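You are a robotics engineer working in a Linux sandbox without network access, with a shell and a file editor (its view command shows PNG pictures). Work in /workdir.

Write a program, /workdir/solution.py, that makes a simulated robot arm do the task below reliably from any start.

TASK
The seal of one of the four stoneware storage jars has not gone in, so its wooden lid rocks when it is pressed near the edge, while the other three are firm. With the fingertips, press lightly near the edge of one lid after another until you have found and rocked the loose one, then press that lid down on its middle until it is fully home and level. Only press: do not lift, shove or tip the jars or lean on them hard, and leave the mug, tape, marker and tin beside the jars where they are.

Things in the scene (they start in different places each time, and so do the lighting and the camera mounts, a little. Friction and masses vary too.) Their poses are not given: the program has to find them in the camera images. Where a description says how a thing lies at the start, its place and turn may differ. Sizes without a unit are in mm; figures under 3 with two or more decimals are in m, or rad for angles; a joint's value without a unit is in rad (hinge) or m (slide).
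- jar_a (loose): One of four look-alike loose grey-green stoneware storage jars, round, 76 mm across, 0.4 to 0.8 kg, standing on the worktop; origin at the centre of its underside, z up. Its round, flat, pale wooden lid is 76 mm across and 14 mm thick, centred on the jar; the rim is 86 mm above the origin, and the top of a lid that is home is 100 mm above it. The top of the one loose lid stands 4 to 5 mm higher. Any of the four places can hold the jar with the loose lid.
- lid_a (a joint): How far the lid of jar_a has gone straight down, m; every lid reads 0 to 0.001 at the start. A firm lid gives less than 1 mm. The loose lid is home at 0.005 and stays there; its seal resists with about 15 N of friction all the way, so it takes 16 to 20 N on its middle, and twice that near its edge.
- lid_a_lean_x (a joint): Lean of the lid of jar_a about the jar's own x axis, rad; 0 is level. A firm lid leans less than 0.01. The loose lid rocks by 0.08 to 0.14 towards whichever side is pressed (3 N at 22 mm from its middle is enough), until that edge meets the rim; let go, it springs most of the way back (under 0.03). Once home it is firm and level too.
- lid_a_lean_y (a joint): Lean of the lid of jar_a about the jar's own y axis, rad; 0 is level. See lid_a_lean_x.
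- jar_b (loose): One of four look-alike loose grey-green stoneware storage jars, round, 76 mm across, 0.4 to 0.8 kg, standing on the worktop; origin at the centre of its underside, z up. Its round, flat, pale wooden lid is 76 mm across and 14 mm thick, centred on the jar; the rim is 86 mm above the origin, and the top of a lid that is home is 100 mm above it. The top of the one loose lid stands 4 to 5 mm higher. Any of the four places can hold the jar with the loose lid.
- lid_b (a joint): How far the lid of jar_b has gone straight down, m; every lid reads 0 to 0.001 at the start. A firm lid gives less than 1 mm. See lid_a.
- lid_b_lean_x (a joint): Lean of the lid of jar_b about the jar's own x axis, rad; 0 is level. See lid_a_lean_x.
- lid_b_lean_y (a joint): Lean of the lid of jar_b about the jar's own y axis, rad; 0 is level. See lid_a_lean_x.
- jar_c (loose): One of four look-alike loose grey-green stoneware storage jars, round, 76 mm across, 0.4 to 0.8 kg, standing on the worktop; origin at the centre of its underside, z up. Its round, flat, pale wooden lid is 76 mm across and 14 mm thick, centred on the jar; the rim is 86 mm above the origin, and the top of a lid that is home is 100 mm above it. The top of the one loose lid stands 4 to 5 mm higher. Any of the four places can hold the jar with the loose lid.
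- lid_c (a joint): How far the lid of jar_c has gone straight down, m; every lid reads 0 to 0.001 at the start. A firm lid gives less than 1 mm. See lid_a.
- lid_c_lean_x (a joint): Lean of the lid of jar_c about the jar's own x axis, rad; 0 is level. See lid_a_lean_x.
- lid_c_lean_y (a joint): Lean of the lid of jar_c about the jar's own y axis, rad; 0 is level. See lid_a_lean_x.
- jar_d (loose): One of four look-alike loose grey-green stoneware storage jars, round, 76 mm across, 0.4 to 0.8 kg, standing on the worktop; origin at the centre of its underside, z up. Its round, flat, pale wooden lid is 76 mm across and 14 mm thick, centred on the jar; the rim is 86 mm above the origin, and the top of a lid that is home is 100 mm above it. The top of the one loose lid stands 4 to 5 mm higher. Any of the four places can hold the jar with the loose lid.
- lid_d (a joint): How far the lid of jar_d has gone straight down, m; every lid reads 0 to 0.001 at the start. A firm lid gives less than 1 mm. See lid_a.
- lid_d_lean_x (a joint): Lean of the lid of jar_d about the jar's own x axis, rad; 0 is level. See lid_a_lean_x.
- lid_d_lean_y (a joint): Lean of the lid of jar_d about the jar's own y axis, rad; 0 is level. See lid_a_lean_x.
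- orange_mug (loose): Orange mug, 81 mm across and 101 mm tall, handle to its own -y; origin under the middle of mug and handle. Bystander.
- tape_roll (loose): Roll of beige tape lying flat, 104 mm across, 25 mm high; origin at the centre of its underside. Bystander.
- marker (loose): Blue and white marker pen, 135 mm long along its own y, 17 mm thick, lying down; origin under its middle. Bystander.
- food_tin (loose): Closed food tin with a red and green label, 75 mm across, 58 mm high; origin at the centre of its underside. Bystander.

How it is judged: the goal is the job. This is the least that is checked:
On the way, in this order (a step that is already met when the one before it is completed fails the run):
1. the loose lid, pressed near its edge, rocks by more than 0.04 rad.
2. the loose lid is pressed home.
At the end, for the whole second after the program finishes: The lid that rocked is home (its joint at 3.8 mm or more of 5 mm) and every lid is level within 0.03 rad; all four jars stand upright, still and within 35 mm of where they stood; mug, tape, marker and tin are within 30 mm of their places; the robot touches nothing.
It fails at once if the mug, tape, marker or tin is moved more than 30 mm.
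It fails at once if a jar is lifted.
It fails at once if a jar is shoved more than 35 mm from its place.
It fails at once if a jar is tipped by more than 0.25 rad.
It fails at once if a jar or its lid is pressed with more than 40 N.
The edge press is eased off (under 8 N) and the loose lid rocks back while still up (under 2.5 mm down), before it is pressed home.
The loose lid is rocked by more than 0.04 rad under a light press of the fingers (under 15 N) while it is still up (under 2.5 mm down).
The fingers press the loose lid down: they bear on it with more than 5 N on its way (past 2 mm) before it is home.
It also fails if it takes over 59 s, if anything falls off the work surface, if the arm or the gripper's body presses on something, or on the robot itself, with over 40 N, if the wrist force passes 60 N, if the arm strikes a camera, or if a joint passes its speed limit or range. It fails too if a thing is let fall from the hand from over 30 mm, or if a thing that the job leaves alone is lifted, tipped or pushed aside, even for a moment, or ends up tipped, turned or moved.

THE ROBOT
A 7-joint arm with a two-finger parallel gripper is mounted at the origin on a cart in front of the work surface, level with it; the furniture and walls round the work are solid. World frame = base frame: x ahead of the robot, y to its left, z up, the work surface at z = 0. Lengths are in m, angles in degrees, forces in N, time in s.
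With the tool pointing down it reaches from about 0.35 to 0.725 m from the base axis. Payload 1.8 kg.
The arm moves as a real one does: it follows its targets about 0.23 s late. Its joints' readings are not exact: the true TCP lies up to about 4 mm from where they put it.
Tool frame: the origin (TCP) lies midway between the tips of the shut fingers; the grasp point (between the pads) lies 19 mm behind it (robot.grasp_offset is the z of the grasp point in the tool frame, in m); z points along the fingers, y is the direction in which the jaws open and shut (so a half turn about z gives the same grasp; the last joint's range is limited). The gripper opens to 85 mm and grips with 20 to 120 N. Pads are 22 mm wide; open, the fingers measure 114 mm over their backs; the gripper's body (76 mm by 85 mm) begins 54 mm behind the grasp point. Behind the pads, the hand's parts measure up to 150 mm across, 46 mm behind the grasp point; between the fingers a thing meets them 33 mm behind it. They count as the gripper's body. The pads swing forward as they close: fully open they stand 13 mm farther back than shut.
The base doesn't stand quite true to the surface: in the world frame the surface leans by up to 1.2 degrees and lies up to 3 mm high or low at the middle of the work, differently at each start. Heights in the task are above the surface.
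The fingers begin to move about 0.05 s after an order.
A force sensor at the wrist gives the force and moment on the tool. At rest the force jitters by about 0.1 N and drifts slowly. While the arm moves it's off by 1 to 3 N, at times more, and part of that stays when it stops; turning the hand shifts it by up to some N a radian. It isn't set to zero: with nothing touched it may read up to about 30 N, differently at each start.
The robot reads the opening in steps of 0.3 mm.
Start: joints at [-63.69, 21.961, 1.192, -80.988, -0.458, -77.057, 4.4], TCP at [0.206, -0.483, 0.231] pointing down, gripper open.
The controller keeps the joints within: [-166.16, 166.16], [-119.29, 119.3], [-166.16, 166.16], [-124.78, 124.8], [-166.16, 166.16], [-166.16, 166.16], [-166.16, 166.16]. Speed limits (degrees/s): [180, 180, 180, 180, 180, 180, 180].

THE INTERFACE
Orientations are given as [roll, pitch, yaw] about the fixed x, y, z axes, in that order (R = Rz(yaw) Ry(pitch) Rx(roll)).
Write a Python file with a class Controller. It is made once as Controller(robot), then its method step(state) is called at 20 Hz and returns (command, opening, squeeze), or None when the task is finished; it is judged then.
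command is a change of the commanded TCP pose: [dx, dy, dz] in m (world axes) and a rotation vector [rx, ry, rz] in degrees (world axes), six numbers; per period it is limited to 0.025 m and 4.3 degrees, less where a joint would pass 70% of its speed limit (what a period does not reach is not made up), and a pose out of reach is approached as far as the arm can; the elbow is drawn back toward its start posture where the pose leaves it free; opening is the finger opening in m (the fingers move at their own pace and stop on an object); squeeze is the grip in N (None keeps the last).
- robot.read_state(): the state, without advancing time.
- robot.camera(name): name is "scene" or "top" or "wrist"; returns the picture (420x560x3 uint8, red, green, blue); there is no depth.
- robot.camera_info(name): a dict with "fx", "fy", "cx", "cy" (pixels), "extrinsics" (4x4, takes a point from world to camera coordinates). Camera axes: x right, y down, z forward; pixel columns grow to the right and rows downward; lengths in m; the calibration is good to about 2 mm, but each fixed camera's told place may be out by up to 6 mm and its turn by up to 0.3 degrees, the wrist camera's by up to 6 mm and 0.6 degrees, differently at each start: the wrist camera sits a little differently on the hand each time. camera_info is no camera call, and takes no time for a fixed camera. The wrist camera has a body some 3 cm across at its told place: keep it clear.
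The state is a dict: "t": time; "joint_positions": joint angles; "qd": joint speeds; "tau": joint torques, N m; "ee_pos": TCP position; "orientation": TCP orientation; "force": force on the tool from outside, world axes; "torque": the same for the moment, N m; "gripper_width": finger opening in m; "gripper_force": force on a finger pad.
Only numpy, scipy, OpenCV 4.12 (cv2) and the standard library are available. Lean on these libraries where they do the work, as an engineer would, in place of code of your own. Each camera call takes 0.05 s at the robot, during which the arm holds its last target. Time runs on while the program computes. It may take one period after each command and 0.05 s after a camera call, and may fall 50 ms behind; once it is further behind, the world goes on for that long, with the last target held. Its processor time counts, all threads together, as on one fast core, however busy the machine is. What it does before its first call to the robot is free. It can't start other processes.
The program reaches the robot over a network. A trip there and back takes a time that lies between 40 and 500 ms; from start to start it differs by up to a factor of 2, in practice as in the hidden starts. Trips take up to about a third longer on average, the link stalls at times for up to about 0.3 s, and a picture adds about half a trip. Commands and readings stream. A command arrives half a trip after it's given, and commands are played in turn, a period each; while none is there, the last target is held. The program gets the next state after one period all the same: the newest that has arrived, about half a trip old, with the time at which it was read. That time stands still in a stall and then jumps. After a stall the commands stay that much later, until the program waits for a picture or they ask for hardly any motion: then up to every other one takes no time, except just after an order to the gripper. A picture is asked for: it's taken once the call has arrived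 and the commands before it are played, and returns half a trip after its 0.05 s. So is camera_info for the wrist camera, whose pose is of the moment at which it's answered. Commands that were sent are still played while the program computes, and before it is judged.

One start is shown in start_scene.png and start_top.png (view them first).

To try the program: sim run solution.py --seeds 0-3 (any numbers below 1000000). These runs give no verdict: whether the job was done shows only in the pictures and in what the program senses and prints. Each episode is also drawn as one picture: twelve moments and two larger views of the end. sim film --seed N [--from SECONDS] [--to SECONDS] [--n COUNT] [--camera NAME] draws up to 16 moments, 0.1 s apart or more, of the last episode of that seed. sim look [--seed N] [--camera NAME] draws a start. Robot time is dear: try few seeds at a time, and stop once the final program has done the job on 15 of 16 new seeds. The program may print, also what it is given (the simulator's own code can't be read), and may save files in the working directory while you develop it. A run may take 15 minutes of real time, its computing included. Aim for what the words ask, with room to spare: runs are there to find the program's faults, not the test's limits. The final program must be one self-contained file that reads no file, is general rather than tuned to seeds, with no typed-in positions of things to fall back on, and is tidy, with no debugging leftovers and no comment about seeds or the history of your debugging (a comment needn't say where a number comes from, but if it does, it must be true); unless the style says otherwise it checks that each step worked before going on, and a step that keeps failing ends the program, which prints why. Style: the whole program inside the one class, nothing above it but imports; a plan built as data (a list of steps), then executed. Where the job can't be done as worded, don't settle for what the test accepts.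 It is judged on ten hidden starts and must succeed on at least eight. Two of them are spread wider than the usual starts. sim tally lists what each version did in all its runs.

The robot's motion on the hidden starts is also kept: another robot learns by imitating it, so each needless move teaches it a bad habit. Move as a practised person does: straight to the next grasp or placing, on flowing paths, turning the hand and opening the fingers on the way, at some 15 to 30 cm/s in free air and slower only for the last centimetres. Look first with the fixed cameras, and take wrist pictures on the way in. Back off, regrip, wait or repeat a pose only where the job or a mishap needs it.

View /workdir/start_scene.png

View /workdir/start_top.png

```bash
cd /workdir; ls -la; sim --help; sim run --help; sim look --help; sim film --help
```

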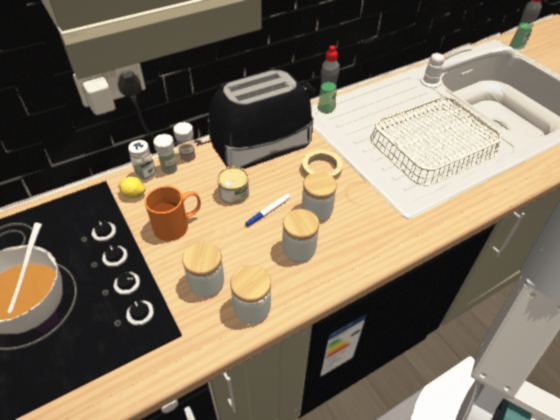

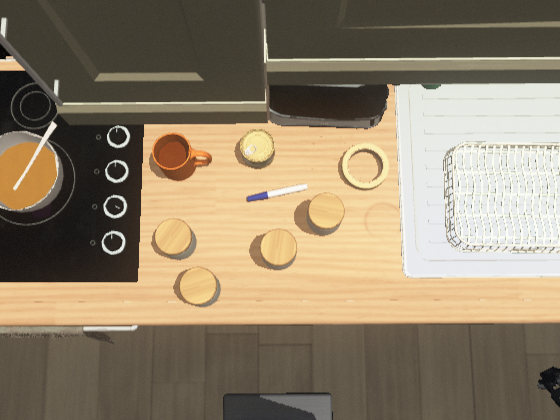

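```text
total 652
drwxr-xr-x  3 agent agent   4096 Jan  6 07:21 .
drwxr-xr-x 23 root  root    4096 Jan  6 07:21 ..
drwxr-xr-x  2 agent agent   4096 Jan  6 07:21 pics
-rw-r--r--  1 agent agent 322031 Jan  1  1970 start_scene.png
-rw-r--r--  1 agent agent 331456 Jan  1  1970 start_top.png
usage: sim [-h] {run,look,film,tally} ...

positional arguments:
  {run,look,film,tally}

options:
  -h, --help            show this help message and exit
usage: sim run [-h] [--seeds SEEDS] [--film] program

positional arguments:
  program

options:
  -h, --help     show this help message and exit
  --seeds SEEDS
  --film
usage: sim look [-h] [--seed SEED] [--camera CAMERA]

options:
  -h, --help       show this help message and exit
  --seed SEED
  --camera CAMERA
usage: sim film [-h] [--seed SEED] [--from START] [--to STOP] [--n N]
                [--camera CAMERA]

options:
  -h, --help       show this help message and exit
  --seed SEED
  --from START
  --to STOP
  --n N
  --camera CAMERA
```

```bash
cd /workdir; mkdir -p dev data; cat > dev/grab.py <<'E'
import numpy as np, cv2, pickle, os, time
class Controller:
    def __init__(s, robot):
        s.r=robot
        d={}
        d['state']=robot.read_state()
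        for n in ('top','scene','wrist'):
            d[n]=robot.camera(n); d[n+'_info']=robot.camera_info(n)
            print(n, robot.read_state()['t'])
        np.set_printoptions(precision=4,suppress=True)
        print(d['state']); print([a for a in dir(robot) if a[0]!='_'], robot.grasp_offset)
        for n in ('top','scene','wrist'):
            i=d[n+'_info']; print(n,{k:v for k,v in i.items() if k!='extrinsics'}); print(np.linalg.inv(i['extrinsics']))
        k=int(abs(d['top'].astype(int).sum()))
        pickle.dump(d,open(f'data/g_{k}.pkl','wb')); print(k)
    def step(s,st): return None
E
sim run dev/grab.py --seeds 0-7; ls data pics; nproc
```

```text
seed 0: ran (1.87 s)
  peaks (forces smoothed over 0.04 s; joint_speed as a share of its limit): {'wrist_N': 0.18, 'joint_speed': 0.01}
  printed:
    top 0.1167
    scene 0.2667
    wrist 0.5333
    {'t': 0.0, 'joint_positions': array([-63.5371,  21.963 ,   1.4893, -81.2004,   0.225 , -77.2093,
             4.1269]), 'qd': array([-0.2101, -0.1179, -0.2371, -0.086 , -0.735 , -0.0638,  0.0161]), 'tau': array([ -0.4667, -22.0652,  -0.7396,   7.3544,  -0.4072,   0.0178,
             0.0474]), 'ee_pos': array([ 0.2121, -0.4777,  0.2293]), 'orientation': array([-179.2522,    0.4213,  -66.3077]), 'force': array([  5.6582,  11.0748, -18.5631]), 'torque': array([ 0.3426, -0.0089,  0.0969]), 'gripper_force': 0.0, 'gripper_width': 0.08556}
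    ['MotionError', 'camera', 'camera_info', 'grasp_offset', 'read_state'] -0.0187
    top {'fx': 646.5634653520526, 'fy': 646.5634653520526, 'cx': 279.5611342991115, 'cy': 215.9472094478273}
    [[ 0.0026 -0.982   0.1889  0.3497]
     [-1.     -0.0009  0.009  -0.0008]
     [-0.0087 -0.189  -0.9819  1.3757]
     [ 0.      0.      0.      1.    ]]
    scene {'fx': 467.139983234296, 'fy': 467.139983234296, 'cx': 277.58848570376733, 'cy': 206.6357095821917}
    [[-0.5614 -0.6038  0.566   0.0049]
     [-0.8271  0.433  -0.3585  0.3351]
     [-0.0286 -0.6693 -0.7424  0.8169]
     [ 0.      0.      0.      1.    ]]
    wrist {'fx': 289.8007517117749, 'fy': 289.8007517117749, 'cx': 285.7514815270797, 'cy': 209.99050837719918}
    [[-0.9158 -0.3833 -0.1201  0.2563]
     [-0.4015  0.8644  0.3026 -0.5472]
     [-0.0122  0.3253 -0.9455  0.3717]
     [ 0.      0.      0.      1.    ]]
    89406479
seed 1: ran (1.72 s)
  peaks (forces smoothed over 0.04 s; joint_speed as a share of its limit): {'wrist_N': 0.44, 'joint_speed': 0.01}
  printed:
    top 0.1
    scene 0.225
    wrist 0.3917
    {'t': 0.0, 'joint_positions': array([-63.8492,  21.9635,   1.4678, -81.2033,   0.1392, -77.0469,
             4.4445]), 'qd': array([-0.1518, -0.0752, -0.0172, -0.0032, -0.3335,  0.0145,  0.0446]), 'tau': array([  0.3309, -22.0212,  -0.4458,   7.4292,  -0.3241,   0.0891,
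             0.0466]), 'ee_pos': array([ 0.2093, -0.4799,  0.2294]), 'orientation': array([-179.3336,    0.2596,  -66.9402]), 'force': array([  1.7044, -10.4155,  -4.7829]), 'torque': array([ 0.0289, -0.0085,  0.0099]), 'gripper_force': 0.0, 'gripper_width': 0.08556}
    ['MotionError', 'camera', 'camera_info', 'grasp_offset', 'read_state'] -0.0187
    top {'fx': 646.5634653520526, 'fy': 646.5634653520526, 'cx': 279.5611342991115, 'cy': 215.9472094478273}
    [[-0.019  -0.9887  0.1488  0.3717]
     [-0.9998  0.018  -0.0078  0.0053]
     [ 0.005  -0.1489 -0.9888  1.372 ]
     [ 0.      0.      0.      1.    ]]
    scene {'fx': 467.139983234296, 'fy': 467.139983234296, 'cx': 277.58848570376733, 'cy': 206.6357095821917}
    [[-0.5168 -0.6374  0.5715  0.0343]
     [-0.8561  0.381  -0.3492  0.3635]
     [ 0.0048 -0.6698 -0.7426  0.8216]
     [ 0.      0.      0.      1.    ]]
    wrist {'fx': 289.8007517117749, 'fy': 289.8007517117749, 'cx': 285.7514815270797, 'cy': 209.99050837719918}
    [[-0.9201 -0.3737 -0.1169  0.2528]
     [-0.3914  0.8696  0.3009 -0.5494]
     [-0.0108  0.3226 -0.9465  0.372 ]
     [ 0.      0.      0.      1.    ]]
    84283515
seed 2: ran (1.88 s)
  peaks (forces smoothed over 0.04 s; joint_speed as a share of its limit): {'wrist_N': 0.42, 'joint_speed': 0.01}
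  printed:
    top 0.125
    scene 0.3
    wrist 0.55
    {'t': 0.0, 'joint_positions': array([-63.5286,  21.9672,   1.499 , -81.2042,  -0.0494, -77.2155,
             4.5167]), 'qd': array([ 0.1285,  0.1217,  0.0373, -0.0918, -2.6237,  0.0037,  0.0215]), 'tau': array([ -0.6115, -22.097 ,  -0.9167,   7.3783,  -0.3801,  -0.0594,
            -0.0082]), 'ee_pos': array([ 0.2109, -0.4783,  0.2294]), 'orientation': array([-179.5187,    0.419 ,  -66.6194]), 'force': array([ -0.4213,  -4.0861, -15.8924]), 'torque': array([ 0.1097, -0.2306,  0.0549]), 'gripper_force': 0.0, 'gripper_width': 0.08556}
    ['MotionError', 'camera', 'camera_info', 'grasp_offset', 'read_state'] -0.0187
    top {'fx': 646.5634653520526, 'fy': 646.5634653520526, 'cx': 279.5611342991115, 'cy': 215.9472094478273}
    [[-0.0289 -0.9817  0.188   0.3303]
     [-0.9993  0.0326  0.0163 -0.0231]
     [-0.0221 -0.1874 -0.982   1.3956]
     [ 0.      0.      0.      1.    ]]
    scene {'fx': 467.139983234296, 'fy': 467.139983234296, 'cx': 277.58848570376733, 'cy': 206.6357095821917}
    [[-0.5288 -0.6238  0.5755 -0.003 ]
     [-0.8487  0.3997 -0.3465  0.3325]
     [-0.0139 -0.6716 -0.7407  0.8209]
     [ 0.      0.      0.      1.    ]]
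    wrist {'fx': 289.8007517117749, 'fy': 289.8007517117749, 'cx': 285.7514815270797, 'cy': 209.99050837719918}
    [[-0.918  -0.3772 -0.1226  0.2554]
     [-0.3966  0.8672  0.3012 -0.5478]
     [-0.0073  0.3252 -0.9456  0.3718]
     [ 0.      0.      0.      1.    ]]
    88744937
seed 3: ran (1.78 s)
  peaks (forces smoothed over 0.04 s; joint_speed as a share of its limit): {'wrist_N': 0.65, 'joint_speed': 0.02}
  printed:
    top 0.1167
    scene 0.25
    wrist 0.4583
    {'t': 0.0, 'joint_positions': array([-63.5069,  22.2869,   1.4896, -81.0007,   0.339 , -76.9177,
             4.5078]), 'qd': array([-0.1058,  0.1453, -0.0869,  0.1107, -0.7468,  0.013 , -0.0185]), 'tau': array([ -0.6987, -17.4364,  -1.0721,  10.5944,  -0.4366,   0.0189,
             0.0573]), 'ee_pos': array([ 0.2142, -0.48  ,  0.2275]), 'orientation': array([-179.1236,    0.2688,  -66.6895]), 'force': array([ 5.1841, -0.1047,  0.3203]), 'torque': array([-0.0066, -0.0708,  0.0355]), 'gripper_force': 0.0, 'gripper_width': 0.08556}
    ['MotionError', 'camera', 'camera_info', 'grasp_offset', 'read_state'] -0.0187
    top {'fx': 646.5634653520526, 'fy': 646.5634653520526, 'cx': 279.5611342991115, 'cy': 215.9472094478273}
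    [[-0.0122 -0.9814  0.1917  0.3229]
     [-0.9999  0.014   0.0084 -0.0121]
     [-0.0109 -0.1916 -0.9814  1.3847]
     [ 0.      0.      0.      1.    ]]
    scene {'fx': 467.139983234296, 'fy': 467.139983234296, 'cx': 277.58848570376733, 'cy': 206.6357095821917}
    [[-0.5013 -0.6309  0.5922 -0.0067]
     [-0.8653  0.3637 -0.345   0.3509]
     [ 0.0023 -0.6853 -0.7282  0.8111]
     [ 0.      0.      0.      1.    ]]
    wrist {'fx': 289.8007517117749, 'fy': 289.8007517117749, 'cx': 285.7514815270797, 'cy': 209.99050837719918}
    [[-0.9184 -0.3779 -0.1174  0.257 ]
     [-0.3956  0.8679  0.3006 -0.5499]
     [-0.0117  0.3225 -0.9465  0.3703]
     [ 0.      0.      0.      1.    ]]
    86333731
seed 4: ran (1.72 s)
  peaks (forces smoothed over 0.04 s; joint_speed as a share of its limit): {'wrist_N': 0.26, 'joint_speed': 0.01}
  printed:
    top 0.1
    scene 0.225
    wrist 0.4
    {'t': 0.0, 'joint_positions': array([-63.8462,  21.9623,   1.478 , -81.2058,  -0.1001, -77.0341,
             4.2789]), 'qd': array([ 0.1225, -0.0686,  0.0852, -0.0526,  2.063 , -0.099 ,  0.0052]), 'tau': array([  0.129 , -22.1749,  -0.6142,   7.409 ,  -0.449 ,   0.1555,
            -0.0207]), 'ee_pos': array([ 0.2083, -0.4805,  0.2295]), 'orientation': array([-179.5605,    0.2286,  -66.7088]), 'force': array([-12.8068,  -0.9948,  -3.9177]), 'torque': array([-0.0432,  0.3449,  0.0982]), 'gripper_force': 0.0, 'gripper_width': 0.08556}
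    ['MotionError', 'camera', 'camera_info', 'grasp_offset', 'read_state'] -0.0187
    top {'fx': 646.5634653520526, 'fy': 646.5634653520526, 'cx': 279.5611342991115, 'cy': 215.9472094478273}
    [[-0.0324 -0.9832  0.1794  0.3672]
     [-0.9995  0.0306 -0.0127  0.0068]
     [ 0.007  -0.1797 -0.9837  1.3706]
     [ 0.      0.      0.      1.    ]]
    scene {'fx': 467.139983234296, 'fy': 467.139983234296, 'cx': 277.58848570376733, 'cy': 206.6357095821917}
    [[-0.5356 -0.6365  0.555   0.0258]
     [-0.8443  0.3919 -0.3653  0.3694]
     [ 0.015  -0.6643 -0.7473  0.8429]
     [ 0.      0.      0.      1.    ]]
    wrist {'fx': 289.8007517117749, 'fy': 289.8007517117749, 'cx': 285.7514815270797, 'cy': 209.99050837719918}
    [[-0.9186 -0.3762 -0.1209  0.2528]
     [-0.3951  0.8687  0.2987 -0.5495]
     [-0.0073  0.3222 -0.9467  0.3721]
     [ 0.      0.      0.      1.    ]]
    86011453
seed 5: ran (1.9 s)
  peaks (forces smoothed over 0.04 s; joint_speed as a share of its limit): {'wrist_N': 0.64, 'joint_speed': 0.02}
  printed:
    top 0.125
    scene 0.3
    wrist 0.5583
    {'t': 0.0, 'joint_positions': array([-63.5275,  22.2847,   1.4965, -80.9959,  -0.1409, -77.2063,
             4.4955]), 'qd': array([-0.6852, -0.4408, -0.6379, -0.072 , -0.4824,  1.5132, -0.0405]), 'tau': array([ -0.3767, -17.1374,  -0.8319,  10.6982,  -0.3815,   0.0937,
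             0.0684]), 'ee_pos': array([ 0.2112, -0.4799,  0.2279]), 'orientation': array([-179.6084,    0.5118,  -66.5813]), 'force': array([  2.6174, -13.0564,  -2.5229]), 'torque': array([-0.8861, -0.1031, -0.3686]), 'gripper_force': 0.0, 'gripper_width': 0.08556}
    ['MotionError', 'camera', 'camera_info', 'grasp_offset', 'read_state'] -0.0187
    top {'fx': 646.5634653520526, 'fy': 646.5634653520526, 'cx': 279.5611342991115, 'cy': 215.9472094478273}
    [[-0.0196 -0.9804  0.196   0.3261]
     [-0.9997  0.0225  0.0125 -0.0218]
     [-0.0167 -0.1957 -0.9805  1.3941]
     [ 0.      0.      0.      1.    ]]
    scene {'fx': 467.139983234296, 'fy': 467.139983234296, 'cx': 277.58848570376733, 'cy': 206.6357095821917}
    [[-0.5251 -0.6039  0.5997  0.0118]
     [-0.8508  0.3908 -0.3513  0.3579]
     [-0.0222 -0.6947 -0.719   0.8172]
     [ 0.      0.      0.      1.    ]]
    wrist {'fx': 289.8007517117749, 'fy': 289.8007517117749, 'cx': 285.7514815270797, 'cy': 209.99050837719918}
    [[-0.9178 -0.3772 -0.1238  0.2562]
     [-0.3969  0.8665  0.3029 -0.5494]
     [-0.0069  0.3271 -0.945   0.37  ]
     [ 0.      0.      0.      1.    ]]
    84033506
seed 6: ran (1.82 s)
  peaks (forces smoothed over 0.04 s; joint_speed as a share of its limit): {'wrist_N': 0.38, 'joint_speed': 0.01}
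  printed:
    top 0.1167
    scene 0.2667
    wrist 0.4917
    {'t': 0.0, 'joint_positions': array([-63.8365,  21.9629,   1.4858, -81.1998,  -0.0529, -77.2127,
             4.3736]), 'qd': array([ 0.1526,  0.0072,  0.0142,  0.2072, -0.0596,  0.1491,  0.0241]), 'tau': array([  0.0925, -22.0038,  -0.5667,   7.3424,  -0.4248,  -0.0188,
             0.0107]), 'ee_pos': array([ 0.2083, -0.4795,  0.2295]), 'orientation': array([-179.5253,    0.4057,  -66.7958]), 'force': array([-5.8635, 14.6744,  1.65  ]), 'torque': array([ 0.4558,  0.2324, -0.4466]), 'gripper_force': 0.0, 'gripper_width': 0.08556}
    ['MotionError', 'camera', 'camera_info', 'grasp_offset', 'read_state'] -0.0187
    top {'fx': 646.5634653520526, 'fy': 646.5634653520526, 'cx': 279.5611342991115, 'cy': 215.9472094478273}
    [[ 0.0235 -0.9857  0.1668  0.3533]
     [-0.9997 -0.0225  0.0083 -0.0214]
     [-0.0044 -0.1669 -0.986   1.4017]
     [ 0.      0.      0.      1.    ]]
    scene {'fx': 467.139983234296, 'fy': 467.139983234296, 'cx': 277.58848570376733, 'cy': 206.6357095821917}
    [[-0.551  -0.616   0.5629  0.0343]
     [-0.8344  0.4153 -0.3624  0.3692]
     [-0.0106 -0.6694 -0.7428  0.8472]
     [ 0.      0.      0.      1.    ]]
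    wrist {'fx': 289.8007517117749, 'fy': 289.8007517117749, 'cx': 285.7514815270797, 'cy': 209.99050837719918}
    [[-0.9192 -0.3742 -0.1228  0.2522]
     [-0.3938  0.8685  0.301  -0.5492]
     [-0.006   0.325  -0.9457  0.3719]
     [ 0.      0.      0.      1.    ]]
    77765686
seed 7: ran (1.82 s)
  peaks (forces smoothed over 0.04 s; joint_speed as a share of its limit): {'wrist_N': 0.62, 'joint_speed': 0.02}
  printed:
    top 0.1167
    scene 0.2667
    wrist 0.4833
    {'t': 0.0, 'joint_positions': array([-63.513 ,  21.9638,   1.4929, -81.001 ,   0.0081, -77.2208,
             4.7013]), 'qd': array([ 0.1516,  0.0828,  0.105 , -0.0331, -3.5808,  0.0212, -0.0526]), 'tau': array([ -0.6122, -22.0837,  -1.1624,  10.8263,  -0.4509,   0.023 ,
             0.0512]), 'ee_pos': array([ 0.2119, -0.4793,  0.2307]), 'orientation': array([-179.4503,    0.2245,  -66.8085]), 'force': array([  3.0715, -10.3179,   1.1663]), 'torque': array([-0.2483, -0.0806, -0.0983]), 'gripper_force': 0.0, 'gripper_width': 0.08556}
    ['MotionError', 'camera', 'camera_info', 'grasp_offset', 'read_state'] -0.0187
    top {'fx': 646.5634653520526, 'fy': 646.5634653520526, 'cx': 279.5611342991115, 'cy': 215.9472094478273}
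    [[-0.0157 -0.9831  0.1822  0.3375]
     [-0.9998  0.0139 -0.0112 -0.0094]
     [ 0.0084 -0.1823 -0.9832  1.3643]
     [ 0.      0.      0.      1.    ]]
    scene {'fx': 467.139983234296, 'fy': 467.139983234296, 'cx': 277.58848570376733, 'cy': 206.6357095821917}
    [[-0.5294 -0.5904  0.6093 -0.0169]
     [-0.8479  0.3922 -0.3567  0.3378]
     [-0.0283 -0.7054 -0.7082  0.8086]
     [ 0.      0.      0.      1.    ]]
    wrist {'fx': 289.8007517117749, 'fy': 289.8007517117749, 'cx': 285.7514815270797, 'cy': 209.99050837719918}
    [[-0.9192 -0.3749 -0.1206  0.2556]
     [-0.3938  0.8694  0.2984 -0.5487]
     [-0.007   0.3218 -0.9468  0.3734]
     [ 0.      0.      0.      1.    ]]
    73754073
8 run
data:
g_73754073.pkl
g_77765686.pkl
g_84033506.pkl
g_84283515.pkl
g_86011453.pkl
g_86333731.pkl
g_88744937.pkl
g_89406479.pkl

pics:
4
```

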